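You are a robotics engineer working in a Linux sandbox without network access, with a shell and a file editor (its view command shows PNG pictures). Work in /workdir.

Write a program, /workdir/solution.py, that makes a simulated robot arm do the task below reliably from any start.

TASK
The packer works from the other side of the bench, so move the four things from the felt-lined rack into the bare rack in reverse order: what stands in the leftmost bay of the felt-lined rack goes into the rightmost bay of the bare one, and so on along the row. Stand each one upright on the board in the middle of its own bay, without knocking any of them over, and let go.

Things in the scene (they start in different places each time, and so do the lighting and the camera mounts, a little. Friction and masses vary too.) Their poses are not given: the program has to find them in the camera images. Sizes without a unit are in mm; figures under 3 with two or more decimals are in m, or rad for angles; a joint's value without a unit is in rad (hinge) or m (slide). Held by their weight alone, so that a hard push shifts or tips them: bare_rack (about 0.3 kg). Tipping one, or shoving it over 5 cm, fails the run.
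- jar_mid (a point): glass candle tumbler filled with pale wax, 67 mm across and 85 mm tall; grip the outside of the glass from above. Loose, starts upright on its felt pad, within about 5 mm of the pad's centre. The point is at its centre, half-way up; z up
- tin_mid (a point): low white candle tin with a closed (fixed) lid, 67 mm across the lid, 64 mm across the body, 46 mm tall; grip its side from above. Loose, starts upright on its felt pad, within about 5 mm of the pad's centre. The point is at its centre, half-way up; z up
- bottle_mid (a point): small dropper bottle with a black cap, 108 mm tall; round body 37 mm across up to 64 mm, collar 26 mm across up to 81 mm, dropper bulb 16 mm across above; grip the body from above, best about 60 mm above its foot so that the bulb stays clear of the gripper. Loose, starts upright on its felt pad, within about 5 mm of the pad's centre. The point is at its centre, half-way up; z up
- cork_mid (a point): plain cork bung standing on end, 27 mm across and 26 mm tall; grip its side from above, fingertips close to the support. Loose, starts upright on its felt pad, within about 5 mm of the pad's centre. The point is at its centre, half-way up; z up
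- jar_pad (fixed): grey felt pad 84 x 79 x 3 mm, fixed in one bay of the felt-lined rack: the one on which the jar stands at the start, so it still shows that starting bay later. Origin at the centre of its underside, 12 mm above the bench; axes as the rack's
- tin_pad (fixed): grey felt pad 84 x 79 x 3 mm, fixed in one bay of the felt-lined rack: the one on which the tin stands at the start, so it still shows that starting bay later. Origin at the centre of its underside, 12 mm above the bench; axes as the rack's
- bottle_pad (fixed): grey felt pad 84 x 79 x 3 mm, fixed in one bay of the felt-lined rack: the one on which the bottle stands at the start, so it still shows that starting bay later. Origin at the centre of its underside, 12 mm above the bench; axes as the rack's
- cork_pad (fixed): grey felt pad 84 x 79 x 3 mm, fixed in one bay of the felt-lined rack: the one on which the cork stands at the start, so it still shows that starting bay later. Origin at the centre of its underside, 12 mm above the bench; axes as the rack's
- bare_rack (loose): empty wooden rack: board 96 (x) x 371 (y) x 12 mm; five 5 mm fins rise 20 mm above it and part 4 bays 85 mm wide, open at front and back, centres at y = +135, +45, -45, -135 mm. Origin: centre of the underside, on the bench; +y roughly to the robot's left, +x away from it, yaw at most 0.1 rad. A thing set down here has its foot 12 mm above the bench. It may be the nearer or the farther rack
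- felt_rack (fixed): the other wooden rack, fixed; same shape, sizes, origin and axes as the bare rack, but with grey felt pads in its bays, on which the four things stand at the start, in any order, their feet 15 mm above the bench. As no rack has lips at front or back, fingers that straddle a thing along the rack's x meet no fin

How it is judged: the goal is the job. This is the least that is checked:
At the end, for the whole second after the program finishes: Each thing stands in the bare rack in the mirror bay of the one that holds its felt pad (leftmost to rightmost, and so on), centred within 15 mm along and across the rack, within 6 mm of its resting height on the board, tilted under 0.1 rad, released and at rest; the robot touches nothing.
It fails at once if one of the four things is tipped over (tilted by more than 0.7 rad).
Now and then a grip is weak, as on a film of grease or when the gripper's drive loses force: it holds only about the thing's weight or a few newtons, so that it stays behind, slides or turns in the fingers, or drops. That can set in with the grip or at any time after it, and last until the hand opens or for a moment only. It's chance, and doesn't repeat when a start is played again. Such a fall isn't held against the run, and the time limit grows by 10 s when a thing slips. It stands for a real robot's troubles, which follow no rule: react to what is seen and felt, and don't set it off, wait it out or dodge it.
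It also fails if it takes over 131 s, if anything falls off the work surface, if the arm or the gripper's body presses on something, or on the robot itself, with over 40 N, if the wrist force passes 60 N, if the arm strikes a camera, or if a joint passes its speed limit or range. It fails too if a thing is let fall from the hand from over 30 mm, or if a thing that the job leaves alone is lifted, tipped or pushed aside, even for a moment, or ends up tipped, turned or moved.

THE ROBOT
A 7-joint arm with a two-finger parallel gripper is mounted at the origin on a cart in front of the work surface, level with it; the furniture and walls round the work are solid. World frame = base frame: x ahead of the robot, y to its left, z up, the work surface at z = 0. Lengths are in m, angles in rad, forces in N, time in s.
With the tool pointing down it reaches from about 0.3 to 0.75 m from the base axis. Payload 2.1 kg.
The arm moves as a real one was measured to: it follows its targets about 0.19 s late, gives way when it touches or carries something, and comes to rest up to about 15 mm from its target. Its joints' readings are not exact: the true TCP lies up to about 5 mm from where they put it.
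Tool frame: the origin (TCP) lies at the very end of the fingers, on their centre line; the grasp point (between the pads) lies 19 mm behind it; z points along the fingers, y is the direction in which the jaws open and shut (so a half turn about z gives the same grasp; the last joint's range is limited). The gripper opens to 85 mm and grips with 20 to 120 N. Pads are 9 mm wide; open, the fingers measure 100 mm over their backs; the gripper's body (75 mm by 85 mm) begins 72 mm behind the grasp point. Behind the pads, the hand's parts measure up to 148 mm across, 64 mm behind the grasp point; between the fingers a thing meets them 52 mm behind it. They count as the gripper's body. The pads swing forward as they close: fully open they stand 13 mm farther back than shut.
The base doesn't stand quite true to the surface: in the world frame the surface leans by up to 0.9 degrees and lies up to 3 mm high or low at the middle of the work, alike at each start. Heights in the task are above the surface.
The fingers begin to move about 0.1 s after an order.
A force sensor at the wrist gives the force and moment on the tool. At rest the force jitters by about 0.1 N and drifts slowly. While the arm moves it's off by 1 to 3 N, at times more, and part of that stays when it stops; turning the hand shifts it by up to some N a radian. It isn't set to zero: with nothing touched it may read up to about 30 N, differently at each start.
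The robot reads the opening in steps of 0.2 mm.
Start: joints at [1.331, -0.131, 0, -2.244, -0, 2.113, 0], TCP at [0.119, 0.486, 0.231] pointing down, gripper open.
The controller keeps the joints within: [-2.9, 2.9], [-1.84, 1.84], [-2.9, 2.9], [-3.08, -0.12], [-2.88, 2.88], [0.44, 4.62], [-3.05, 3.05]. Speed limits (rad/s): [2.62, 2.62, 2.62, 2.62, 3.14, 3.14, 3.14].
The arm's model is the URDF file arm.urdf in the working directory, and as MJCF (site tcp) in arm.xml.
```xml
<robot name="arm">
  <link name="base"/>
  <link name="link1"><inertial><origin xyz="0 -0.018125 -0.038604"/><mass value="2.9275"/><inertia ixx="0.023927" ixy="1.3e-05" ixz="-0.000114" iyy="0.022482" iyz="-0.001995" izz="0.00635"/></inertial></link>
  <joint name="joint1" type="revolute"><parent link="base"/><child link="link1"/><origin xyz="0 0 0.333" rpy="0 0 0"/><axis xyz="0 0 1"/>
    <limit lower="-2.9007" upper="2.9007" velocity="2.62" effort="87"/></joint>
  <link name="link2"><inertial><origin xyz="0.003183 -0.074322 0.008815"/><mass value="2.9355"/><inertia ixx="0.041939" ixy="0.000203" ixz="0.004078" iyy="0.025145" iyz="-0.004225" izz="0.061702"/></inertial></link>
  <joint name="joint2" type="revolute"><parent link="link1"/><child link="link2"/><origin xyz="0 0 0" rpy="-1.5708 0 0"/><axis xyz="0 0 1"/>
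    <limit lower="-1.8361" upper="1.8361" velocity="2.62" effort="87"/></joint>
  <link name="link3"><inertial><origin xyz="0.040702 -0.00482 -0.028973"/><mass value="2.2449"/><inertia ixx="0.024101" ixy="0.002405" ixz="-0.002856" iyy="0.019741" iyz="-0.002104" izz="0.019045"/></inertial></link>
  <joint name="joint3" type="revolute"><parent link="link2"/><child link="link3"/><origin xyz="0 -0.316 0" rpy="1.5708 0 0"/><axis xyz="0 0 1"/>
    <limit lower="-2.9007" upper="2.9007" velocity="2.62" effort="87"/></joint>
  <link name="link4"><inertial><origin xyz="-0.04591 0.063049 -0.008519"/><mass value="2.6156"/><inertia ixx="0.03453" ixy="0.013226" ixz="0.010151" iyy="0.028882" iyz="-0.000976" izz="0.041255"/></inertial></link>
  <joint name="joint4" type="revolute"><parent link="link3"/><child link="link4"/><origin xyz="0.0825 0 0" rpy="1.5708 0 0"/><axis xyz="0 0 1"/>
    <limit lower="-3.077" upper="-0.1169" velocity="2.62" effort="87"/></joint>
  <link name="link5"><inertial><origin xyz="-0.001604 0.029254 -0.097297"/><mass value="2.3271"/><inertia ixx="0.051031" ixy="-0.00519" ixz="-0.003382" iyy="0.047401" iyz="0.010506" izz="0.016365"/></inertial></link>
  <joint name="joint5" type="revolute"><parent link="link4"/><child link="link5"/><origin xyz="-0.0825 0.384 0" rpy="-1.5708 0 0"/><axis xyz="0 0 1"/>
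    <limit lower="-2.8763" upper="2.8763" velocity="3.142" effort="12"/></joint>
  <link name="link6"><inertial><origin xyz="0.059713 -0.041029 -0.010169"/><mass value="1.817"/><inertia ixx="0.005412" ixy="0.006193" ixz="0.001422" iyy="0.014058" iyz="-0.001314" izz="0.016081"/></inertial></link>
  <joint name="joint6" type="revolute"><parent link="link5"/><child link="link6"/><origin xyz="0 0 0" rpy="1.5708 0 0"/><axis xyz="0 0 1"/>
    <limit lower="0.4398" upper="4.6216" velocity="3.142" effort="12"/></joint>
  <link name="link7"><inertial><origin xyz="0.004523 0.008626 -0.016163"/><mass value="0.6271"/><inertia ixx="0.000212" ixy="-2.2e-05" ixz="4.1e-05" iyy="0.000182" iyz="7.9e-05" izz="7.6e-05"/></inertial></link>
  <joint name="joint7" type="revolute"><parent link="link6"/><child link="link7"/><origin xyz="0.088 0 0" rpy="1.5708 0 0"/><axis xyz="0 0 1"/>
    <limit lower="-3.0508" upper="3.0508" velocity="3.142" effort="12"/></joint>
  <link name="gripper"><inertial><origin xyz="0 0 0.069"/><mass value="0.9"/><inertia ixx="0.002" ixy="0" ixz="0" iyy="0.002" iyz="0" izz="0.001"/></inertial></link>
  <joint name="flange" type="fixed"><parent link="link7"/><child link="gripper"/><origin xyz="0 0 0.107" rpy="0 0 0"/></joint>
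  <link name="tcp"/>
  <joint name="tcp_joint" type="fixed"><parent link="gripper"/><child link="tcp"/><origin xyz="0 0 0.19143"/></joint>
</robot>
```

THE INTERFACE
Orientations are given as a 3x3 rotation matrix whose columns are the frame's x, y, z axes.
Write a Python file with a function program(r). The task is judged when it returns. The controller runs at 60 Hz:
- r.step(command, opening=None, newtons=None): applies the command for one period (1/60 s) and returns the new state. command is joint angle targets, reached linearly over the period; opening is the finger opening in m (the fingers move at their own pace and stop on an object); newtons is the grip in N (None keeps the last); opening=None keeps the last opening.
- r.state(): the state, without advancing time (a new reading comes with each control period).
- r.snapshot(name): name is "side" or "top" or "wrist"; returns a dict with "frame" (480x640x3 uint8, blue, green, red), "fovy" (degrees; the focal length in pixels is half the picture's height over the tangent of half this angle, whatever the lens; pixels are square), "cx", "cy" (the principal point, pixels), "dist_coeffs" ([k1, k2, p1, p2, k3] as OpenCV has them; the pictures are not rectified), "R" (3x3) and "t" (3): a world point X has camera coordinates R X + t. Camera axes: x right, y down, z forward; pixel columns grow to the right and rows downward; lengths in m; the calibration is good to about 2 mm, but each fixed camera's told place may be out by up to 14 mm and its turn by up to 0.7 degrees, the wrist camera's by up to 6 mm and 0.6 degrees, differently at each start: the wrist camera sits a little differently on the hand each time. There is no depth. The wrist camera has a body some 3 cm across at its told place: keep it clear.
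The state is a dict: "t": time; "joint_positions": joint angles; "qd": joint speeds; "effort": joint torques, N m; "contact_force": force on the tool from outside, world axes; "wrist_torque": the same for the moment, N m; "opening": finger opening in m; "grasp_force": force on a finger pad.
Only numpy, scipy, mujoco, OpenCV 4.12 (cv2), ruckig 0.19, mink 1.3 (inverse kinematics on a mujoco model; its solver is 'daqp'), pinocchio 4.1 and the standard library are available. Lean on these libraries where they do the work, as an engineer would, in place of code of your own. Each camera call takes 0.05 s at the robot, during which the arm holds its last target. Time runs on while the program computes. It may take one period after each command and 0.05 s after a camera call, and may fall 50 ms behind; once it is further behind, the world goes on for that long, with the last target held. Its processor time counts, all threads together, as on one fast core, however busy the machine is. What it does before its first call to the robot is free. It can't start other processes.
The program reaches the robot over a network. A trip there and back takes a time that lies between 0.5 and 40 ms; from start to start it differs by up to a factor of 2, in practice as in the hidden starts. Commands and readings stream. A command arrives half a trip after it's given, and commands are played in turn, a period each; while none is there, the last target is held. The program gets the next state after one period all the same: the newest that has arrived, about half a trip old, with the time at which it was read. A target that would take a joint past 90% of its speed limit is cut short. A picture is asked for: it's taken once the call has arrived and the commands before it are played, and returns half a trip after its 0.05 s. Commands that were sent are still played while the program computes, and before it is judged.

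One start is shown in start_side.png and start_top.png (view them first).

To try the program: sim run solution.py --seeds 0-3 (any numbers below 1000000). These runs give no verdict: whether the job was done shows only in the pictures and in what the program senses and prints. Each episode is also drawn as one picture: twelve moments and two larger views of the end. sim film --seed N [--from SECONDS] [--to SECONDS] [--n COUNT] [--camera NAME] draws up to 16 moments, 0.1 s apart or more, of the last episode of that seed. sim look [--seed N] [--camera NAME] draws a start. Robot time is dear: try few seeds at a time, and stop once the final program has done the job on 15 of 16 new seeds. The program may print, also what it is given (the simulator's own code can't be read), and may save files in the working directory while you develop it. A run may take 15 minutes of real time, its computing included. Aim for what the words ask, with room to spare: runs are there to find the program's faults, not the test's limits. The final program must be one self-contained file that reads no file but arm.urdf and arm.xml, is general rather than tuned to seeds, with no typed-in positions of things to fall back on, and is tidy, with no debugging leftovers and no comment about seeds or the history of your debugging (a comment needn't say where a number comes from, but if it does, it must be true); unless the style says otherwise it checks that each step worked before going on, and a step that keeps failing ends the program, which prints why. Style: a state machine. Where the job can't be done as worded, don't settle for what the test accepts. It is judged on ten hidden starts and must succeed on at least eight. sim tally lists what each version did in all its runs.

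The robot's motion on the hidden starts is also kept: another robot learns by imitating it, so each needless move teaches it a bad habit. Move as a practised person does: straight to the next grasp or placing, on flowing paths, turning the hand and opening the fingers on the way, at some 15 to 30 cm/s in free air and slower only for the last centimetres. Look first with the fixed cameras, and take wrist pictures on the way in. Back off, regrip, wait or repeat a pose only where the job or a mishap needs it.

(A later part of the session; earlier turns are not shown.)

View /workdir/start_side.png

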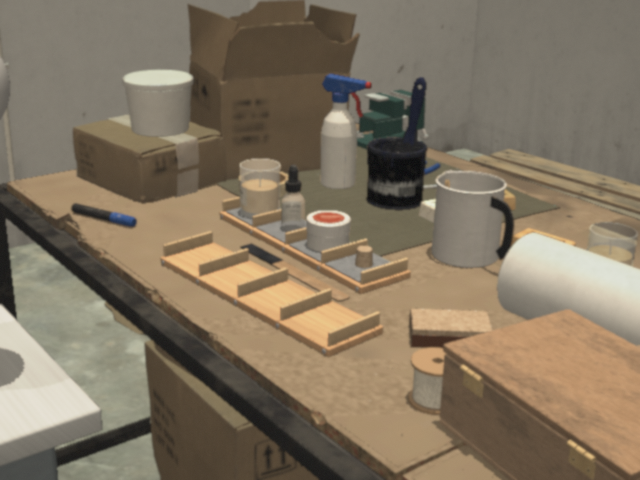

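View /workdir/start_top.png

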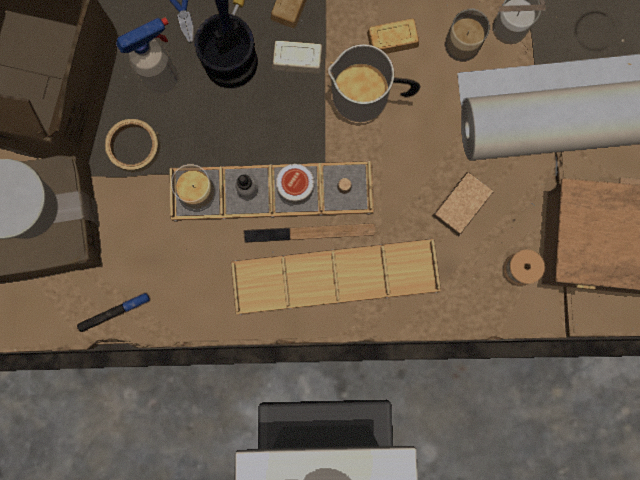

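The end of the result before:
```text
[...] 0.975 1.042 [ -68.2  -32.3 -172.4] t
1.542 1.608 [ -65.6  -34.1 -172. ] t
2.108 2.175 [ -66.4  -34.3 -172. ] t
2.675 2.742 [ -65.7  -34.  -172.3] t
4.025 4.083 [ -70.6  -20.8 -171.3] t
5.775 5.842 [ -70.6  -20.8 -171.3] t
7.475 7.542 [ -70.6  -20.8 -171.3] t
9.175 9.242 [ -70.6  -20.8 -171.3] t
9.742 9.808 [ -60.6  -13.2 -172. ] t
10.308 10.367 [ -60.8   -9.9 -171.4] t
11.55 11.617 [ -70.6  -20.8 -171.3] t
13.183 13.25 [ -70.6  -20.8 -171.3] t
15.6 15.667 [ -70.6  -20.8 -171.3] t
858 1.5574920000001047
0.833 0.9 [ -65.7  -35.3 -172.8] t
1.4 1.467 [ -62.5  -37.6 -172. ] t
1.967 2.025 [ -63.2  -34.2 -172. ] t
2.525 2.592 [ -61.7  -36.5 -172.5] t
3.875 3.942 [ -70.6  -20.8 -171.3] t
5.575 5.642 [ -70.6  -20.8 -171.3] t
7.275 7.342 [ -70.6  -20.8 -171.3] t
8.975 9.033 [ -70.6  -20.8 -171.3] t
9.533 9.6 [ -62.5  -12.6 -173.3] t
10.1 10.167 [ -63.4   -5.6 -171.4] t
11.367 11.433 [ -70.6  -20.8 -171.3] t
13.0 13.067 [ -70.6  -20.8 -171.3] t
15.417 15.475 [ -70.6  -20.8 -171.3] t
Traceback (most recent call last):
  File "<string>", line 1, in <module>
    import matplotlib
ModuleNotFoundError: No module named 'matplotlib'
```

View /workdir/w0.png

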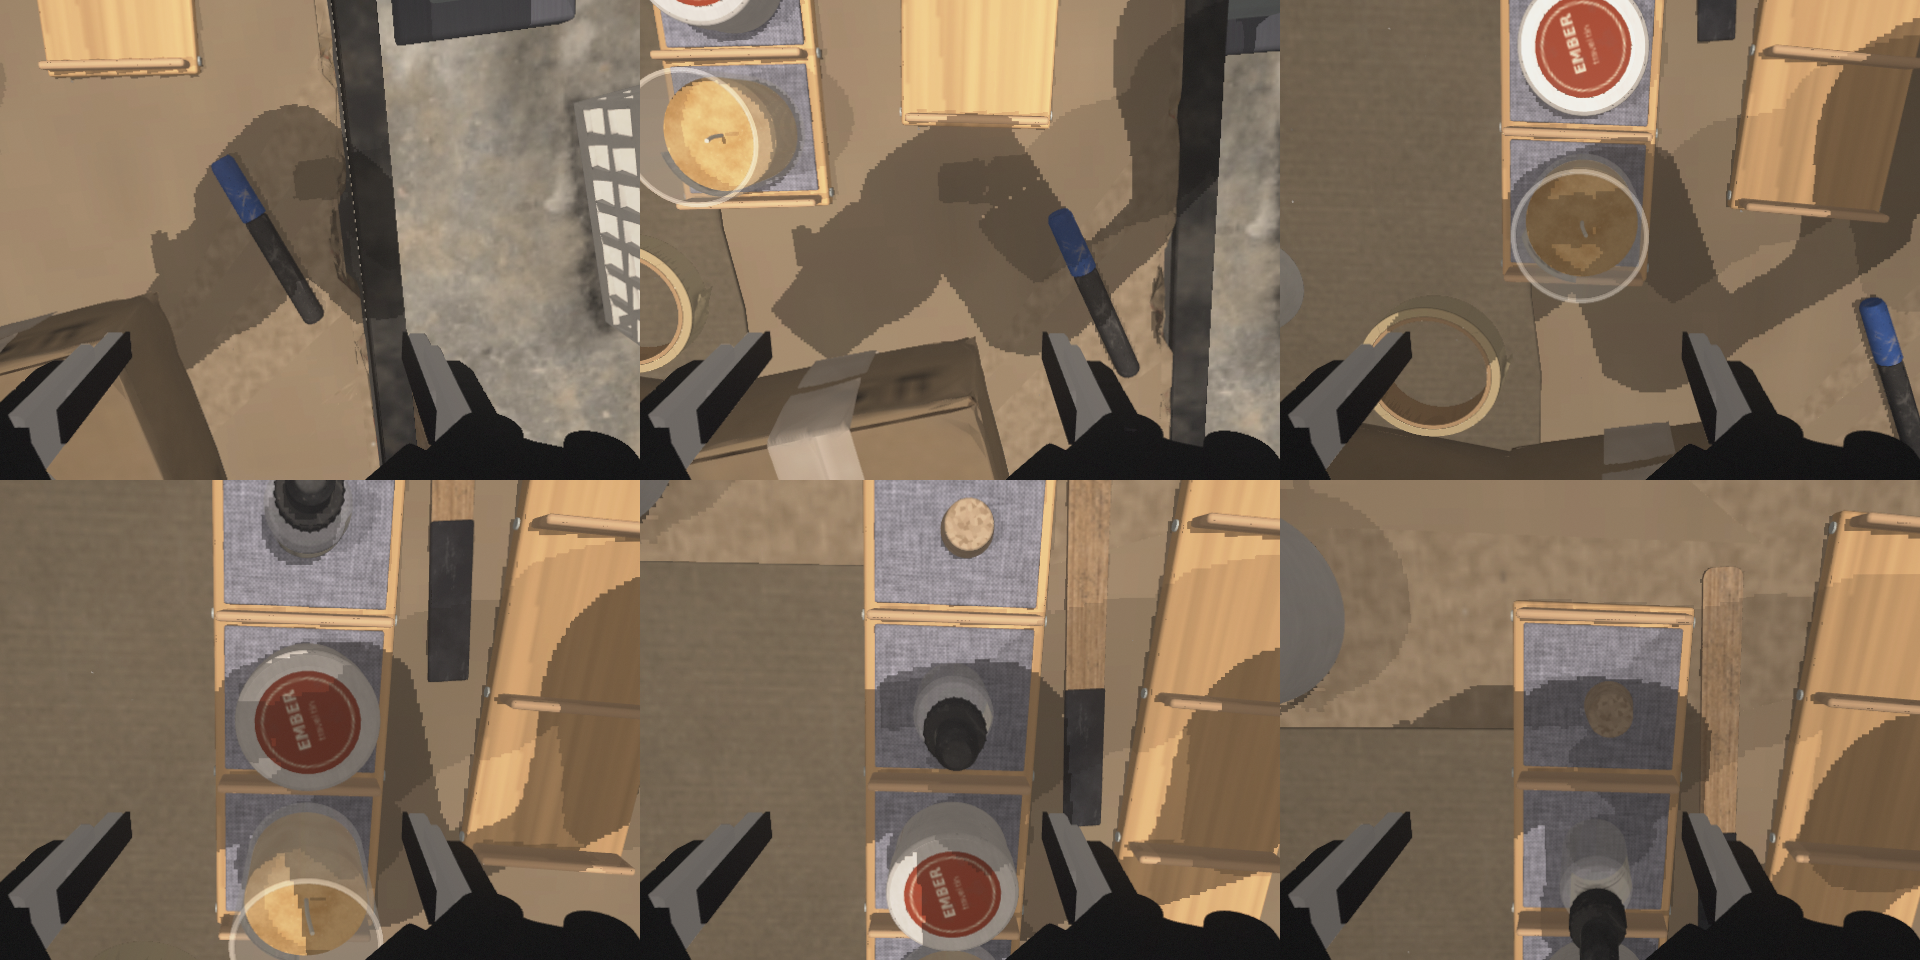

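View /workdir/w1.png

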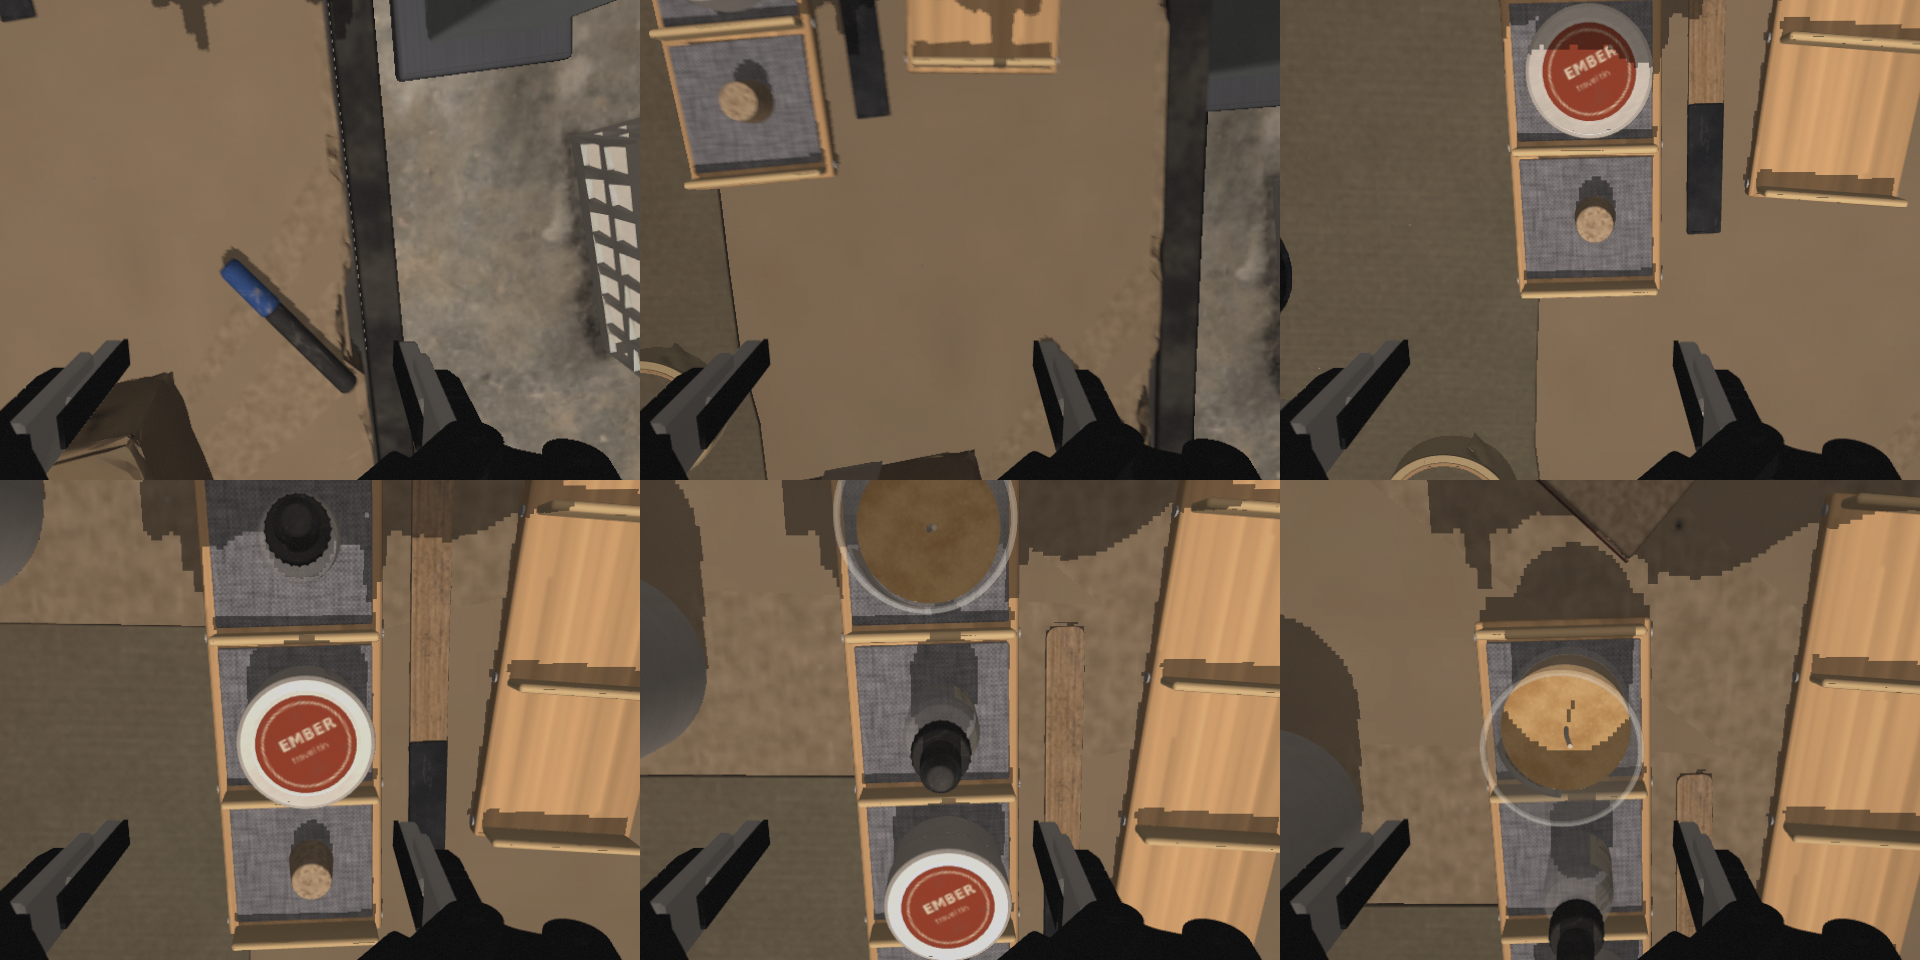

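```bash
cd /workdir; cat > an2.py <<'E'
import pickle,glob,numpy as np,mujoco
from scipy.optimize import least_squares
from scipy.signal import savgol_filter
np.set_printoptions(precision=2,suppress=True,linewidth=200)
m=mujoco.MjModel.from_xml_path('arm.xml');d=mujoco.MjData(m)
for k,f in enumerate(sorted(glob.glob('data/e_*'))):
    L=pickle.load(open(f,'rb'))['log']
    t=np.array([l[2]['t'] for l in L]);q=np.array([l[2]['joint_positions'] for l in L]);qd=np.array([l[2]['qd'] for l in L]);c=np.array([l[1] for l in L]);ef=np.array([l[2]['effort'] for l in L])
    qdd=savgol_filter(qd,7,2,deriv=1,delta=1/60,axis=0)
    G=[];J=[];Ma=[]
    for i in range(len(t)):
        d.qpos[:]=q[i];d.qvel[:]=0;mujoco.mj_forward(m,d);G.append(d.qfrc_bias.copy());j=np.zeros((6,7));mujoco.mj_jacSite(m,d,j[:3],j[3:],0);j[:3]+=np.cross(j[3:].T,[0,0,.19143]).T;J.append(j)
        a=np.zeros(7);mujoco.mj_mulM(m,d,a,qdd[i]);Ma.append(a)
    G=np.array(G);J=np.array(J);Ma=np.array(Ma)
    if k==0:
        for i in range(150,330,8):print((ef-G)[i],qd[i],(c-q)[i]*1e3)
    for lag in (1,2,3,4):
        ok=np.array([i for i in range(8,len(t)-5) if t[i+4]-t[i-7]<11.6/60])
        e=(c[ok-lag]-q[ok]);v=qd[ok];Jo=J[ok]
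        Kq=np.array([40,30,50,25,35,25,10.]);Dq=np.array([4,6,5,5,3,2,1.])
        def res(p):
            Kx=np.repeat(p[:2],3);Dx=np.repeat(p[2:4],3)
            w=Kx*np.einsum('nij,nj->ni',Jo,e)-Dx*np.einsum('nij,nj->ni',Jo,v)
            tau=np.einsum('nij,ni->nj',Jo,w)+Kq*e-p[18:25]*v
            return ((tau-Ma[ok]-p[4:11]*np.sign(v)-p[11:18])*(np.abs(v)>.02)).ravel()
        s=least_squares(res,[400,15,37,2]+[.5]*7+[0]*7+list(Dq));print(lag,np.sqrt(np.mean(s.fun**2)),s.x)
E
python an2.py
```

```text
[ 1.8  -1.02  1.85  0.87 -0.02 -0.73 -0.36] [-0.18  0.27 -0.    0.33 -0.   -0.07 -0.26] [-17.51  49.9    8.7   77.98  -0.   -42.99 -41.12]
[ 1.96 -1.54  2.14  1.6   0.03 -0.63 -0.36] [-0.04  0.12 -0.    0.13 -0.   -0.03 -0.08] [ -2.88  24.14   8.7   48.63  -0.01 -36.66 -19.05]
[ 0.67 -0.96  0.93  1.68 -0.06 -0.62 -0.39] [ 0.    0.03  0.03  0.05  0.   -0.02 -0.  ] [ -1.85  14.77   7.44  37.53  -0.01 -33.17 -15.11]
[ 0.3  -0.34  0.51  1.4  -0.07 -0.64 -0.36] [ 0.    0.    0.01  0.02 -0.   -0.02  0.  ] [ -1.86  13.68   4.48  33.7   -0.01 -30.44 -15.11]
[ 0.4  -0.26  0.66  1.37 -0.07 -0.64 -0.37] [-0.   -0.   -0.    0.01 -0.   -0.01  0.  ] [ -1.85  13.69   3.67  31.72  -0.01 -28.84 -15.11]
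[ 0.4  -0.3   0.66  1.44 -0.08 -0.64 -0.38] [-0.  0. -0.  0. -0. -0.  0.] [ -1.86  13.68   3.68  31.28  -0.01 -28.41 -15.11]
[ 0.4  -0.3   0.66  1.44 -0.07 -0.63 -0.38] [ 0.  0. -0. -0.  0. -0.  0.] [ -1.9   13.67   3.68  31.18  -0.01 -28.2  -15.16]
[ 0.25 -0.19  0.56  1.3  -0.08 -0.62 -0.39] [-0.  0.  0. -0. -0.  0.  0.] [ -7.2   12.35   3.68  19.28  -0.01 -17.6  -20.45]
[-1.75  0.91 -0.95 -0.5  -0.2  -0.4  -0.42] [-0.02  0.02  0.    0.    0.    0.   -0.03] [-29.6    2.97   3.68 -22.14  -0.01  15.21 -42.26]
[-3.75  0.92 -2.59 -1.47 -0.34  0.47 -0.43] [-0.14  0.01  0.   -0.12  0.    0.02 -0.15] [-58.39 -15.46   3.67 -70.42  -0.01  53.56 -69.55]
[-2.85 -0.39 -2.16 -0.95 -0.32  0.51 -0.42] [-0.29  0.   -0.   -0.26  0.    0.21 -0.28] [-67.22 -25.52   3.68 -89.81  -0.01  72.24 -78.59]
[ 0.24 -1.55  0.08 -0.23 -0.17  0.55 -0.39] [-0.33  0.   -0.   -0.28 -0.    0.26 -0.31] [-45.9  -24.5    3.76 -79.05  -0.01  66.96 -59.81]
[ 2.84 -2.22  2.18  0.53 -0.05  0.63 -0.36] [-0.21  0.   -0.   -0.22 -0.    0.2  -0.19] [-12.61 -23.06   3.76 -49.91  -0.    41.93 -29.57]
[ 2.23 -2.8   1.99  0.72 -0.05  0.66 -0.36] [-0.03 -0.    0.   -0.08 -0.    0.08 -0.04] [  3.28 -23.07   3.76 -29.51  -0.01  23.35 -14.24]
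[ 0.89 -2.46  0.69  0.03 -0.1   0.6  -0.34] [ 0.    0.    0.02 -0.    0.    0.01  0.  ] [  3.79 -23.06   2.08 -24.72  -0.    18.12 -13.01]
[ 0.6  -2.39  0.48 -0.05 -0.11  0.56 -0.33] [ 0.01 -0.    0.01  0.   -0.    0.    0.  ] [  3.12 -23.03   0.16 -24.71  -0.    16.88 -13.01]
[ 0.71 -2.4   0.59 -0.04 -0.11  0.56 -0.34] [ 0.  0. -0.  0.  0. -0.  0.] [  2.87 -23.02  -0.17 -24.71  -0.01  16.52 -13.  ]
[ 0.71 -2.4   0.59 -0.05 -0.11  0.57 -0.35] [-0. -0.  0.  0.  0.  0.  0.] [  2.87 -23.02  -0.18 -24.71  -0.01  16.49 -13.  ]
[ 0.7  -2.4   0.58 -0.04 -0.11  0.56 -0.35] [-0.  0.  0.  0. -0. -0. -0.] [  2.86 -23.02  -0.18 -24.72  -0.01  16.48 -13.01]
[ 0.68 -2.4   0.56 -0.05 -0.11  0.56 -0.35] [-0. -0.  0. -0. -0.  0. -0.] [ -0.1  -24.43  -0.17 -26.88  -0.01  17.24 -15.98]
[-0.84 -2.51 -0.57 -0.31 -0.18  0.56 -0.42] [-0. -0.  0.  0.  0. -0. -0.] [-19.45 -33.08  -0.18 -40.21  -0.01  21.92 -35.31]
[-3.68 -2.67 -2.84 -0.53 -0.3   0.54 -0.44] [-0.1  -0.03  0.   -0.06  0.    0.03 -0.11] [-52.59 -46.15  -0.18 -59.81  -0.01  28.35 -67.02]
[-3.76 -2.75 -3.06 -0.4  -0.32  0.54 -0.42] [-0.27 -0.07 -0.01 -0.12 -0.    0.04 -0.27] [-70.38 -51.82   0.25 -67.06  -0.01  30.25 -83.84]
1 0.1947542137629394 [ 165.27   25.04   11.27    3.72 -178.37    1.04    0.7     0.59  -14.05    0.87 -142.65 -179.21   -0.68   -0.53    0.32    7.62   -0.05 -143.22    9.1     8.33   25.68    7.45    3.      3.79
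    2.18]
2 0.15737815686070125 [ 208.28   23.01   16.94    3.13  326.63    1.06    0.69    0.63  -63.51    0.81 -719.7   325.83   -0.73   -0.46    0.36   -1.83   -0.03 -720.24    8.41    8.     23.08    7.15    3.      3.49
    1.98]
3 0.12009724403916532 [ 260.61   21.1    22.78    2.64  364.9     1.08    0.67    0.68   47.3     0.75 -166.54  364.16   -0.81   -0.34    0.41  -14.79   -0.02 -167.05    7.7     7.7    20.01    6.84    3.      3.18
    1.78]
4 0.08878162957680716 [ 323.31   19.65   28.49    2.33  146.43    1.12    0.63    0.74  -21.52    0.69 -236.51  145.77   -0.9    -0.16    0.48  -14.88    0.   -237.      6.95    7.46   16.47    6.51    3.      2.85
    1.58]
1 0.17255077627596796 [187.95  20.45  15.1    2.68 638.86   0.89   0.83   0.62  56.61   0.79 214.12 638.01  -0.66  -0.55   0.36 -14.34  -0.05 213.64   8.65   8.21  18.5    7.29   3.     3.65   2.13]
2 0.13524037330507832 [ 235.86   18.62   21.09    2.25  115.14    0.89    0.79    0.68  -85.54    0.73 -336.19  114.32   -0.71   -0.44    0.4  -176.81   -0.03 -336.64    7.88    7.97   16.1     6.96    3.      3.35
    1.91]
3 0.09830860179799764 [ 294.16   17.2    27.19    1.98  233.64    0.9     0.71    0.74   76.      0.67 -133.05  232.88   -0.78   -0.27    0.45  -19.58   -0.01 -133.48    7.07    7.81   13.41    6.6     3.      3.04
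    1.69]
4 0.0719361036447322 [ 363.81   16.58   33.      1.94 -409.22    0.9     0.59    0.81  -60.62    0.62 -513.38 -409.91   -0.86   -0.02    0.52    0.02    0.02 -513.81    6.22    7.74   10.52    6.21    3.      2.73
    1.46]
```

```bash
cd /workdir; sed -i 's/for lag in (1,2,3,4)/for lag in (4,5,6,7)/; s/t\[i+4\]-t\[i-7\]<11.6/t[i+4]-t[i-8]<12.6/; s/if k==0:/if 0:/; s/return ((tau-Ma\[ok\]-p\[4:11\]\*np.sign(v)-p\[11:18\])\*(np.abs(v)>.02)).ravel()/return np.r_[((tau-Ma[ok]-p[4:11]*np.sign(v)-p[11:18])*(np.abs(v)>.02)).ravel(),.1*p[11:18]]/' an2.py; python an2.py
```

```text
4 0.0870744428553945 [322.59  19.51  28.45   2.34   0.66   1.12   0.56   0.73   0.5    0.69   0.48   0.    -0.91  -0.17   0.48  -0.     0.01  -0.     6.91   7.44  19.69   6.5    3.     2.85   1.57]
5 0.08464482580281898 [395.68  19.24  33.43   2.32   0.55   1.17   0.47   0.79   0.5    0.64   0.48  -0.    -1.03   0.1    0.56   0.     0.03   0.     6.18   7.29  16.52   6.15   3.     2.51   1.35]
6 0.12446900298510323 [474.85  20.58  36.71   2.68   0.41   1.24   0.33   0.83 -47.52   0.62   0.51  -0.    -1.17   0.45   0.65  -0.     0.05   0.     5.42   7.23  13.67   5.75  -7.51   2.16   1.12]
7 0.19297594137783974 [547.39  24.25  36.76   3.49   0.23   1.31   0.14   0.84   0.03   0.64   0.58  -0.    -1.31   0.87   0.73  -0.     0.07  -0.     4.64   7.25  11.86   5.28   3.     1.8    0.86]
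4 0.07152835245837358 [363.49  16.43  32.99   1.95   0.69   0.9    0.59   0.81   0.5    0.62   0.43   0.    -0.86  -0.02   0.52   0.     0.02   0.     6.21   7.71  10.4    6.2    3.     2.73   1.45]
5 0.08462947877502017 [444.51  17.35  37.81   2.25   0.58   0.92   0.42   0.89   0.45   0.59   0.46  -0.    -0.97   0.32   0.6   -0.     0.05   0.     5.39   7.79   8.     5.78   3.     2.41   1.21]
6 0.137802160724201 [530.82  20.18  40.48   2.98   0.43   0.93   0.19   0.95  15.78   0.58   0.52  -0.    -1.1    0.76   0.69   0.     0.07  -0.     4.56   8.     6.21   5.29   2.93   2.07   0.93]
7 0.21336614733886916 [606.31  25.35  39.29   4.17   0.24   0.95  -0.09   0.98   0.5    0.61   0.63   0.    -1.23   1.26   0.78   0.     0.1   -0.     3.75   8.28   5.76   4.72   3.     1.74   0.6 ]
```

```bash
cd /workdir; cat > p1.py <<'E'
"""Move four things from the felt-lined rack into the bare rack, in reverse order.

Scene   finds the racks in the top picture and refines everything from wrist pictures by
        fitting the known shapes to image edges. The finger pads tie the camera to the hand.
Arm     streams smooth tool paths, compensating the arm's lag and friction.
Job     the state machine: reach, grip, carry, set down, release, and recovery from slips.

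Units are m, rad, N and s.
"""
from collections import deque
from dataclasses import dataclass

import cv2
import mink
import mujoco
import numpy as np
from scipy.optimize import linear_sum_assignment
from scipy.spatial.transform import Rotation

cv2.setNumThreads(1)

# ---------------------------------------------------------------- geometry

BAYS = (0.135, 0.045, -0.045, -0.135)
BOARD_X, BOARD_Y, BOARD_TOP = 0.048, 0.1855, 0.012      # half sizes and height
FELT_X, FELT_Y, FELT_TOP = 0.042, 0.0395, 0.015
FIN_TOP = 0.032
FELT, BARE = 0, 1
FULL_OPEN = 0.085

LIGHT, WARM, RED = range(3)                             # image channels
CONTRAST = np.array([0.10, 0.030, 0.040])               # slope per pixel of a clear edge


@dataclass(frozen=True)
class Kind:
    name: str
    radius: float
    height: float
    grip_height: float      # of the TCP above the foot
    newtons: float
    outlines: tuple         # (channel, +1 if higher inside, ((radius, height), ...))


KINDS = (
    Kind("jar", 0.0335, 0.085, 0.033, 60,
         ((LIGHT, 1, ((0.0335, 0.0845),)), (LIGHT, -1, ((0.0310, 0.0845),)))),
    Kind("tin", 0.0335, 0.046, 0.009, 50,
         ((RED, 1, ((0.0245, 0.046),)), (LIGHT, 1, ((0.0335, 0.045),)))),
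    Kind("bottle", 0.0185, 0.108, 0.043, 40,
         ((LIGHT, -1, ((0.013, 0.066), (0.013, 0.080), (0.008, 0.100), (0.0057, 0.1057))),)),
    Kind("cork", 0.0135, 0.026, 0.006, 30,
         ((WARM, 1, ((0.0132, 0.001), (0.0132, 0.025))),)),
)


class Failure(Exception):
    """A step that cannot be made to work; ends the program."""


def rot_z(angle):
    c, s = np.cos(angle), np.sin(angle)
    return np.array([[c, -s, 0], [s, c, 0], [0, 0, 1]])


def pad_setback(opening):
    """How far the fingertips stand behind the TCP at this opening."""
    return 0.0567 - np.sqrt(0.057 ** 2 - (opening / 2 - 0.0058) ** 2)


# ---------------------------------------------------------------- pictures

class Picture:
    """A snapshot with its camera model."""

    def __init__(self, shot):
        self.frame = shot["frame"]
        self.R, self.t = np.array(shot["R"]), np.array(shot["t"])
        self.eye = -self.R.T @ self.t
        self.focal = self.frame.shape[0] / 2 / np.tan(np.radians(shot["fovy"]) / 2)
        self.centre = np.array([shot["cx"], shot["cy"]])
        self.lens = np.array(shot["dist_coeffs"], float)
        b, g, r = cv2.split(cv2.GaussianBlur(self.frame.astype(np.float32), (5, 5), 0.8))
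        self.channels = cv2.merge([cv2.log(g + 15), (r - b) / (r + b + 20), (r - g) / (r + g + 20)])

    def pixels(self, in_camera):
        k1, k2, p1, p2, k3 = self.lens
        x, y = in_camera[..., 0] / in_camera[..., 2], in_camera[..., 1] / in_camera[..., 2]
        rr = x * x + y * y
        radial = 1 + rr * (k1 + rr * (k2 + rr * k3))
        u = x * radial + 2 * p1 * x * y + p2 * (rr + 2 * x * x)
        v = y * radial + 2 * p2 * x * y + p1 * (rr + 2 * y * y)
        return self.centre + self.focal * np.stack([u, v], -1)

    def sample(self, uv):
        """Channel values at a 2-D array of pixel positions."""
        return cv2.remap(self.channels, uv.astype(np.float32), None, cv2.INTER_LINEAR,
                         borderMode=cv2.BORDER_REPLICATE)

    def at(self, points):
        """Channel values at a 2-D array of world points, by the told calibration."""
        return self.sample(self.pixels(points @ self.R.T + self.t))


def grid(xs, ys, z=0.0):
    x, y = np.meshgrid(xs, ys, indexing="ij")
    return np.dstack([x, y, np.full_like(x, z)])


def find_racks(top):
    """(x, y, yaw) of the felt and the bare rack: where all sides show the expected contrast."""
    step = 0.003
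    plan = grid(np.arange(0.25, 0.85, step), np.arange(-0.45, 0.45, step), BOARD_TOP)
    best = [(-np.inf, None), (-np.inf, None)]
    for yaw in np.arange(-0.12, 0.13, 0.03):
        points = plan @ rot_z(yaw).T
        light, warm, _ = cv2.split(top.at(points))

        def rise(image, size, inner, outer):
            """Mean of a patch at one offset from the rack's centre less that at another."""
            mean = cv2.blur(image, size[::-1])
            a, b = (np.roll(mean, np.rint(-np.array(o) / step).astype(int), (0, 1))
                    for o in (inner, outer))
            return a - b

        felt = [rise(warm, (2, 25), (s * 0.045, y), (s * 0.036, y)) for s in (1, -1) for y in BAYS]
        felt += [rise(warm, (27, 2), (0, y + s * 0.045), (0, y + s * 0.036))
                 for s in (1, -1) for y in BAYS]
        bare = [rise(light, (3, 29), (s * 0.042, y), (s * 0.054, y)) for s in (1, -1) for y in BAYS]
        bare += 2 * [rise(light, (29, 5), (0, s * 0.177), (0, s * 0.195)) for s in (1, -1)]
        wooden = cv2.blur(warm, (115, 27)) > np.median(warm)
        scores = (np.mean([np.clip(f / 0.12, -1, 1) for f in felt], 0),
                  np.mean([np.clip(b / 0.4, -1, 1) for b in bare], 0) * wooden)
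        for rack, score in enumerate(scores):
            cell = np.unravel_index(score.argmax(), score.shape)
            if score[cell] > best[rack][0]:
                best[rack] = score[cell], np.array([*points[cell][:2], yaw])
    (felt_score, felt_pose), (bare_score, bare_pose) = best
    if min(felt_score, bare_score) < 0.3 or abs(felt_pose[0] - bare_pose[0]) < 2 * BOARD_X:
        raise Failure("the two racks are not to be found in the top picture")
    return felt_pose, bare_pose


def identify(top, bay_centres):
    """The Kind in each bay, from the colours that the top picture shows there."""
    patch = grid(*2 * [np.arange(-0.03, 0.031, 0.002)])
    patch = patch[np.linalg.norm(patch, axis=2) < 0.028][None]
    scores = []
    for centre in bay_centres:
        light, warm, red = top.at(patch + centre + (0, 0, 0.05))[0].T
        scores.append([np.mean((warm > 0.15) & (red < 0.22)), np.mean(red > 0.22),
                       -0.5 * np.percentile(light, 8), 0.0])
    return [KINDS[k] for k in linear_sum_assignment(np.array(scores), maximize=True)[1]]


# ---------------------------------------------------------------- model edges

EDGE = np.dtype([("point", float, 3), ("along", float, 3), ("out", float, 3),
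                 ("channel", int), ("sign", float), ("body", int)])
HAND, FIRST_THING = 2, 3        # bodies: the two racks, the hand, then the things


def make_edges(body, points, along, out, channel, sign):
    """Points on an edge in the body's frame; the channel falls (sign +1) towards `out`."""
    edges = np.zeros(len(points), EDGE)
    edges["point"], edges["along"], edges["out"] = points, along, out
    edges["channel"], edges["sign"], edges["body"] = channel, sign, body
    return edges


def outline(body, bases, out, profile, eye, channel, sign, choose=np.argmax):
    """Edges at whichever corner (offset, height) of the profile appears outermost from `eye`."""
    out = np.broadcast_to(out, bases.shape)
    corners = np.array([bases + out * d + (0, 0, z) for d, z in profile])
    rays = corners - eye
    pick = choose((rays * out).sum(-1) / -rays[..., 2], axis=0)
    return make_edges(body, corners[pick, np.arange(len(bases))], np.cross((0, 0, 1), out), out,
                      channel, sign)


def felt_edges(eye):
    """Borders of the felt pads, or of the fins where these hide them."""
    edges = []
    for y in BAYS:
        row = np.linspace(-0.034, 0.034, 7)
        for s in (1, -1):
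            edges.append(outline(FELT, grid([0.0], y + row)[0], (s, 0, 0),
                                 ((FELT_X, BOARD_TOP), (FELT_X, FELT_TOP)), eye, WARM, -1))
            edges.append(outline(FELT, grid(row, [y])[:, 0], (0, s, 0),
                                 ((FELT_Y, FELT_TOP), (0.0427, FIN_TOP - 0.002)), eye, WARM, -1,
                                 np.argmin))
    return np.concatenate(edges)


def bare_edges(eye):
    """The bare rack's outline, where the board's side, lit or not, hardly shows."""
    edges = []
    for s in (1, -1):
        for y in BAYS:
            edges.append(outline(BARE, grid([0.0], y + np.linspace(-0.03, 0.03, 5))[0], (s, 0, 0),
                                 ((BOARD_X, BOARD_TOP),), eye, LIGHT, 1))
        edges.append(outline(BARE, grid(np.linspace(-0.036, 0.036, 12), [0.0])[:, 0], (0, s, 0),
                             ((BOARD_Y, BOARD_TOP), (0.1822, FIN_TOP - 0.001)), eye, LIGHT, 1))
    edges = np.concatenate(edges)
    return edges[((eye - edges["point"]) * edges["out"]).sum(1) < 0.12 * eye[2]]


def thing_edges(body, kind, eye):
    angles = np.linspace(0, 2 * np.pi, 36, endpoint=False)
    out = np.column_stack([np.cos(angles), np.sin(angles), 0 * angles])
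    return np.concatenate([outline(body, 0 * out, out, profile, eye, channel, sign)
                           for channel, sign, profile in kind.outlines])


PAD = [0.0045, 0.038, 0.001, 0.0]


def pad_edges(opening):
    """Borders of the black finger pads, in the tool frame."""
    half_width, length, thickness, dz = PAD
    tip = -pad_setback(opening) + dz
    down, across = np.linspace(0.003, length - 0.006, 10), np.linspace(-0.003, 0.003, 5)
    edges = []
    for s in (1, -1):
        face, back = s * opening / 2, s * (opening / 2 + thickness)
        for points, along, out in (
                ([(half_width, face, tip - d) for d in down], (0, 0, 1), (1, 0, 0)),
                ([(-half_width, back, tip - d) for d in down], (0, 0, 1), (-1, 0, 0)),
                ([(x, face, tip) for x in across], (1, 0, 0), (0, 0, 1)),
                ([(x, face, tip - length) for x in across], (1, 0, 0), (0, 0, -1))):
            edges.append(make_edges(HAND, points, along, out, LIGHT, -1))
    return np.concatenate(edges)
E
cat > t1.py <<'E'
from p1 import *
import pickle,glob,time
np.set_printoptions(precision=3,suppress=True,linewidth=200)
ims=[]
for f in sorted(glob.glob('data/s_*')):
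    D=pickle.load(open(f,'rb'))
    t=time.process_time();P=Picture(D['top']);a,b=find_racks(P)
    print(a,b,[k.name for k in identify(P,[rot_z(a[2])@(0,y,0)+(a[0],a[1],.015) for y in BAYS])],time.process_time()-t)
m=mujoco.MjModel.from_xml_path('arm.xml');d=mujoco.MjData(m)
d.qpos[:]=D['state']['joint_positions'];mujoco.mj_kinematics(m,d)
W=Picture(D['wrist']);e=pad_edges(.08546);uv=W.pixels((e['point']@d.site_xmat[0].reshape(3,3).T+d.site_xpos[0])@W.R.T+W.t)
im=cv2.resize((255*(W.frame/255.)**.6).astype(np.uint8),None,fx=3,fy=3)
for p in uv: cv2.circle(im,tuple(np.int32(p*3+1)),2,(0,0,255),-1)
cv2.imwrite('w.png',im[900:,:1500])
E
python t1.py
```

View /workdir/w.png

```text
[0.61  0.058 0.09 ] [ 0.439  0.098 -0.03 ] ['tin', 'jar', 'cork', 'bottle'] 0.26374353400000006
[ 0.633  0.027 -0.09 ] [ 0.447 -0.033 -0.06 ] ['tin', 'bottle', 'cork', 'jar'] 0.17715187099999996
[0.616 0.036 0.   ] [ 0.369 -0.23  -0.03 ] ['jar', 'tin', 'cork', 'bottle'] 0.1974588399999999
[0.616 0.033 0.   ] [ 0.442 -0.069 -0.06 ] ['jar', 'cork', 'tin', 'bottle'] 0.17781087100000015
[ 0.628 -0.002  0.03 ] [ 0.454 -0.056 -0.09 ] ['cork', 'tin', 'bottle', 'jar'] 0.16122535999999998
[ 0.613  0.035 -0.06 ] [ 0.451  0.044 -0.09 ] ['bottle', 'cork', 'tin', 'jar'] 0.17490805200000015
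[0.619 0.093 0.   ] [0.449 0.051 0.06 ] ['cork', 'jar', 'bottle', 'tin'] 0.17670194799999983
[ 0.623  0.095 -0.06 ] [0.454 0.069 0.06 ] ['tin', 'cork', 'jar', 'bottle'] 0.17524623399999983
[ 0.621  0.041 -0.03 ] [ 0.384 -0.249 -0.03 ] ['cork', 'jar', 'tin', 'bottle'] 0.18068626599999993
[0.641 0.108 0.06 ] [ 0.468 -0.039  0.09 ] ['jar', 'bottle', 'cork', 'tin'] 0.17557520299999974
[0.633 0.045 0.09 ] [ 0.442 -0.007 -0.03 ] ['tin', 'bottle', 'cork', 'jar'] 0.18860400600000027
[0.598 0.078 0.   ] [ 0.427 -0.087 -0.09 ] ['tin', 'bottle', 'jar', 'cork'] 0.1948582480000005
[ 0.622  0.029 -0.06 ] [ 0.381 -0.228 -0.03 ] ['jar', 'tin', 'bottle', 'cork'] 0.18262288900000012
[ 0.627  0.116 -0.06 ] [ 0.465  0.072 -0.09 ] ['jar', 'tin', 'bottle', 'cork'] 0.14967760499999994
```

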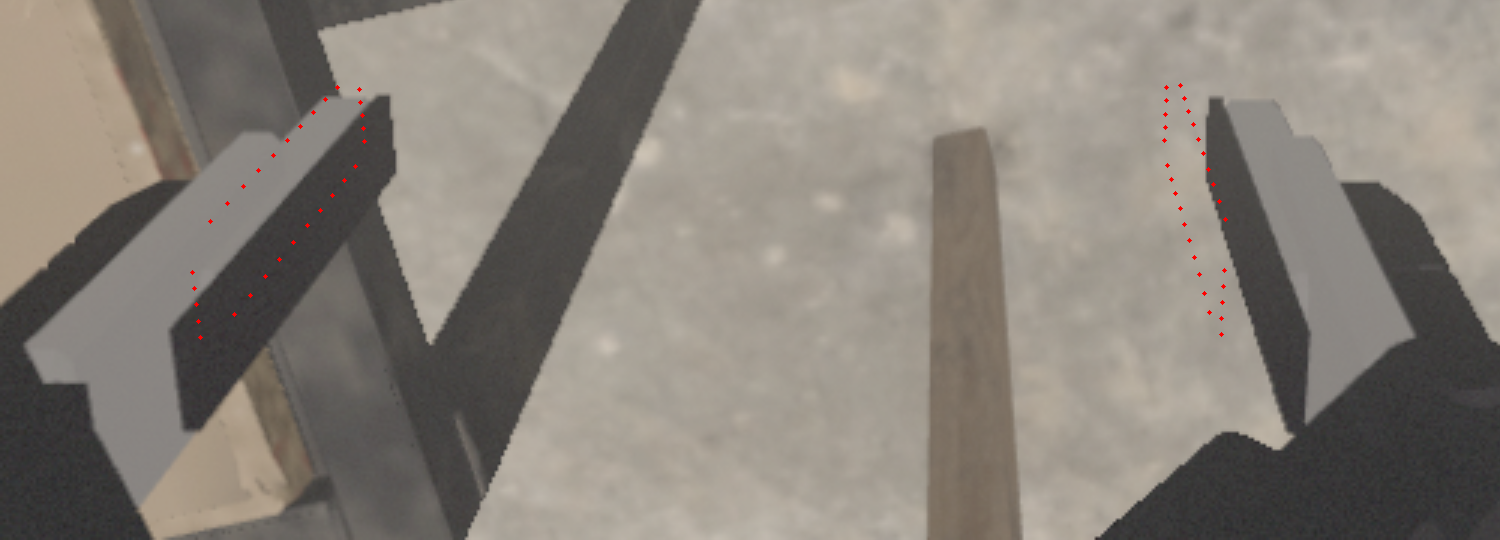

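```bash
cd /workdir; python - <<'E'
s=open('p1.py').read()
a=s.index("        bare = [rise(light, (3, 29)");b=s.index("        for rack, score in enumerate")
s=s[:a]+'''        bare = [np.mean([np.clip(rise(light, (3, 29), (s * 0.042, y), (s * 0.054, y)) / 0.4, -1, 1)
                         for y in BAYS], 0) for s in (1, -1)]
        bare += [np.clip(rise(light, (29, 5), (0, s * 0.171), (0, s * 0.198)) / 0.4, -1, 1)
                 for s in (1, -1)]
        scores = (np.mean([np.clip(f / 0.12, -1, 1) for f in felt], 0),
                  (np.mean(bare, 0) + np.min(bare, 0)) / 2)
'''+s[b:]
s=s.replace("    (felt_score, felt_pose), (b","    #DBG\n    (felt_score, felt_pose), (b").replace("PAD = [0.0045, 0.038, 0.001, 0.0]","PAD = [0.007, 0.046, 0.001, 0.0]")
open('p1.py','w').write(s)
E
sed 's/#DBG/print(best[0][0],best[1][0],end=" ")/' p1.py > p1d.py; sed 's/from p1/from p1d/' t1.py > t1d.py; python t1d.py
cat > t2.py <<'E'
from p1 import *
import p1,pickle,glob
from scipy.optimize import least_squares
np.set_printoptions(precision=2,suppress=True,linewidth=200)
m=mujoco.MjModel.from_xml_path('arm.xml');d=mujoco.MjData(m)
Ds=[pickle.load(open(f,'rb')) for f in sorted(glob.glob('data/s_*'))]
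Ws=[Picture(D['wrist']) for D in Ds]
d.qpos[:]=Ds[0]['state']['joint_positions'];mujoco.mj_kinematics(m,d)
Rm=Ws[0].R@d.site_xmat[0].reshape(3,3);tm=Ws[0].R@d.site_xpos[0]+Ws[0].t
def pr(W,x,P): return W.pixels((P@Rm.T+tm)@Rotation.from_rotvec(x[3:]).as_matrix().T+x[:3])
def nrm(W,x,e):
    u=pr(W,x,e['point']);a=pr(W,x,e['point']+1e-4*e['along'])-u;n=a[:,::-1]*[1,-1];n/=np.linalg.norm(n,axis=1)[:,None]
    return u,n*np.sign(((pr(W,x,e['point']+1e-4*e['out'])-u)*n).sum(1))[:,None]
X=np.zeros((len(Ws),6));e=pad_edges(.08546)
for i,W in enumerate(Ws):
    best=-9;gy,gx=np.gradient(cv2.GaussianBlur(W.channels[...,0],(0,0),2))
    for a in np.arange(-.008,.0081,.001):
      for b in np.arange(-.008,.0081,.001):
        for c in (-.004,0,.004):
            x=np.array([a,b,c,0,0,0]);u,n=nrm(W,x,e);u=np.clip(np.int32(u+.5),0,[639,479]);s=np.clip(gx[u[:,1],u[:,0]]*n[:,0]+gy[u[:,1],u[:,0]]*n[:,1],-.1,.1).mean()
            if s>best:best=s;X[i]=x
for win in (8,6,4,3,3):
    e=pad_edges(.08546);M=[]
    for W,x in zip(Ws,X):
        u,n=nrm(W,x,e);o=np.arange(-win,win+.01,.25);p=W.sample(u[:,None]+o[None,:,None]*n[:,None])[...,0];g=np.gradient(cv2.GaussianBlur(p,(7,1),2),axis=1)*4
        M.append((u+o[g.argmax(1)][:,None]*n,n,g.max(1)>.05))
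    def res(z):
        p1.PAD[:3]=z[:3];P=pad_edges(.08546)['point'];Z=z[3:].reshape(-1,6)
        return np.concatenate([((pr(W,x,P)-u)*n).sum(1)*ok for W,x,(u,n,ok) in zip(Ws,Z,M)]+[(Z/([.003]*3+[.005]*3)).ravel()*.5])
    s=least_squares(res,np.r_[p1.PAD[:3],X.ravel()],loss='cauchy',f_scale=1,x_scale=1e-3);X=s.x[3:].reshape(-1,6);print(s.x[:3]*1e3,np.median(abs(s.fun)))
print(X*1e3,X.mean(0)*1e3);print(s.fun[:60*14].reshape(14,60).mean(0))
W=Ws[-1];im=cv2.resize((255*(W.frame/255.)**.6).astype(np.uint8),None,fx=3,fy=3)
for p in pr(W,X[-1],pad_edges(.08546)['point']): cv2.circle(im,tuple(np.int32(p*3+1.5)),2,(0,0,255),-1)
cv2.imwrite('w.png',im[900:,:1500])
E
python t2.py
```

View /workdir/w.png

```text
0.9577481 0.70143986 [0.61  0.058 0.09 ] [ 0.439  0.104 -0.03 ] ['tin', 'jar', 'cork', 'bottle'] 0.2002289289999999
0.9435436 0.5117219 [ 0.633  0.027 -0.09 ] [ 0.447 -0.027 -0.06 ] ['tin', 'bottle', 'cork', 'jar'] 0.17415863399999987
0.91301596 0.522992 [0.616 0.036 0.   ] [0.437 0.073 0.03 ] ['jar', 'tin', 'cork', 'bottle'] 0.14909762800000026
0.9208976 0.82538426 [0.616 0.033 0.   ] [ 0.442 -0.066 -0.06 ] ['jar', 'cork', 'tin', 'bottle'] 0.192364757
0.9285366 0.57252157 [ 0.628 -0.002  0.03 ] [ 0.452 -0.074 -0.09 ] ['cork', 'tin', 'bottle', 'jar'] 0.20857791199999998
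0.95547014 0.5282551 [ 0.613  0.035 -0.06 ] [ 0.452  0.056 -0.09 ] ['bottle', 'cork', 'tin', 'jar'] 0.2133798790000001
0.9137822 0.6501013 [0.619 0.093 0.   ] [0.448 0.06  0.06 ] ['cork', 'jar', 'bottle', 'tin'] 0.18685885299999994
0.97077143 0.6503768 [ 0.623  0.095 -0.06 ] [0.454 0.069 0.06 ] ['tin', 'cork', 'jar', 'bottle'] 0.2117643280000001
0.9242292 0.7508283 [ 0.621  0.041 -0.03 ] [ 0.441 -0.059  0.03 ] ['cork', 'jar', 'tin', 'bottle'] 0.19865779400000028
0.89588225 0.67279553 [0.641 0.108 0.06 ] [ 0.468 -0.039  0.09 ] ['jar', 'bottle', 'cork', 'tin'] 0.20093420000000028
0.95631725 0.5999137 [0.633 0.045 0.09 ] [ 0.442 -0.003  0.   ] ['tin', 'bottle', 'cork', 'jar'] 0.20756210799999986
0.9790076 0.57855654 [0.598 0.078 0.   ] [ 0.426 -0.102 -0.09 ] ['tin', 'bottle', 'jar', 'cork'] 0.26223581999999945
0.9292594 0.48168164 [ 0.622  0.029 -0.06 ] [ 0.446  0.086 -0.09 ] ['jar', 'tin', 'bottle', 'cork'] 0.22475802700000003
0.9445577 0.6877335 [ 0.627  0.116 -0.06 ] [ 0.465  0.072 -0.09 ] ['jar', 'tin', 'bottle', 'cork'] 0.19852881399999944
[ 5.08 47.1   0.7 ] 0.1677925873999534
[ 4.54 47.2   1.06] 0.20620154907955524
[ 4.51 47.06  1.1 ] 0.19237975698154916
[ 4.53 47.12  1.07] 0.22583703868250604
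[ 4.52 47.09  1.09] 0.21797705688554952
[[ -1.5    3.13   0.2   -4.74  -8.65   4.96]
 [  5.58   4.32  -0.77  -4.79 -15.45   6.3 ]
 [  2.05  -1.49   4.27  -2.85  -6.02   0.9 ]
 [  2.81   1.01  -2.25  -3.66  -9.62   4.36]
 [  2.81   5.07   2.05  -2.03  -2.98  13.57]
 [  3.45  -3.47   1.32   0.55  -4.6    8.92]
 [  4.51   2.17  -3.94  -3.52  -9.5    5.14]
 [  0.07   0.75  -0.91  -8.08  -3.42   3.57]
 [ -0.12   2.39  -0.52  -4.58  -2.68  14.1 ]
 [  4.51   2.2   -1.56   3.8   -5.13   7.74]
 [ -1.15   3.56   3.98  -2.52  -9.36   4.98]
 [  3.28   4.98   3.26  -3.22  -0.14  12.98]
 [  2.29  -0.24  -3.8   -3.72  -9.95   6.8 ]
 [  5.34   2.29  -2.52   0.43  -4.96  12.73]] [ 2.42  1.9  -0.09 -2.78 -6.6   7.65]
[-0.16 -0.76 -0.4  -0.09 -0.05  0.02  0.02  0.07  0.25  0.37  0.26  0.13  0.12 -0.01 -0.01  0.01 -0.06 -0.06 -0.1  -0.19  0.15  0.22  0.08  0.14 -0.02  0.    0.07  0.1   0.18  0.18  0.31  0.21  0.18
  0.09  0.01 -0.13 -0.17 -0.19 -0.28 -0.38 -0.21 -0.21 -0.15 -0.05 -0.09 -0.04  0.04  0.05  0.17  0.36 -0.27 -0.27 -0.38 -0.33 -0.37 -1.63 -1.65 -1.05 -0.12  0.  ]
```

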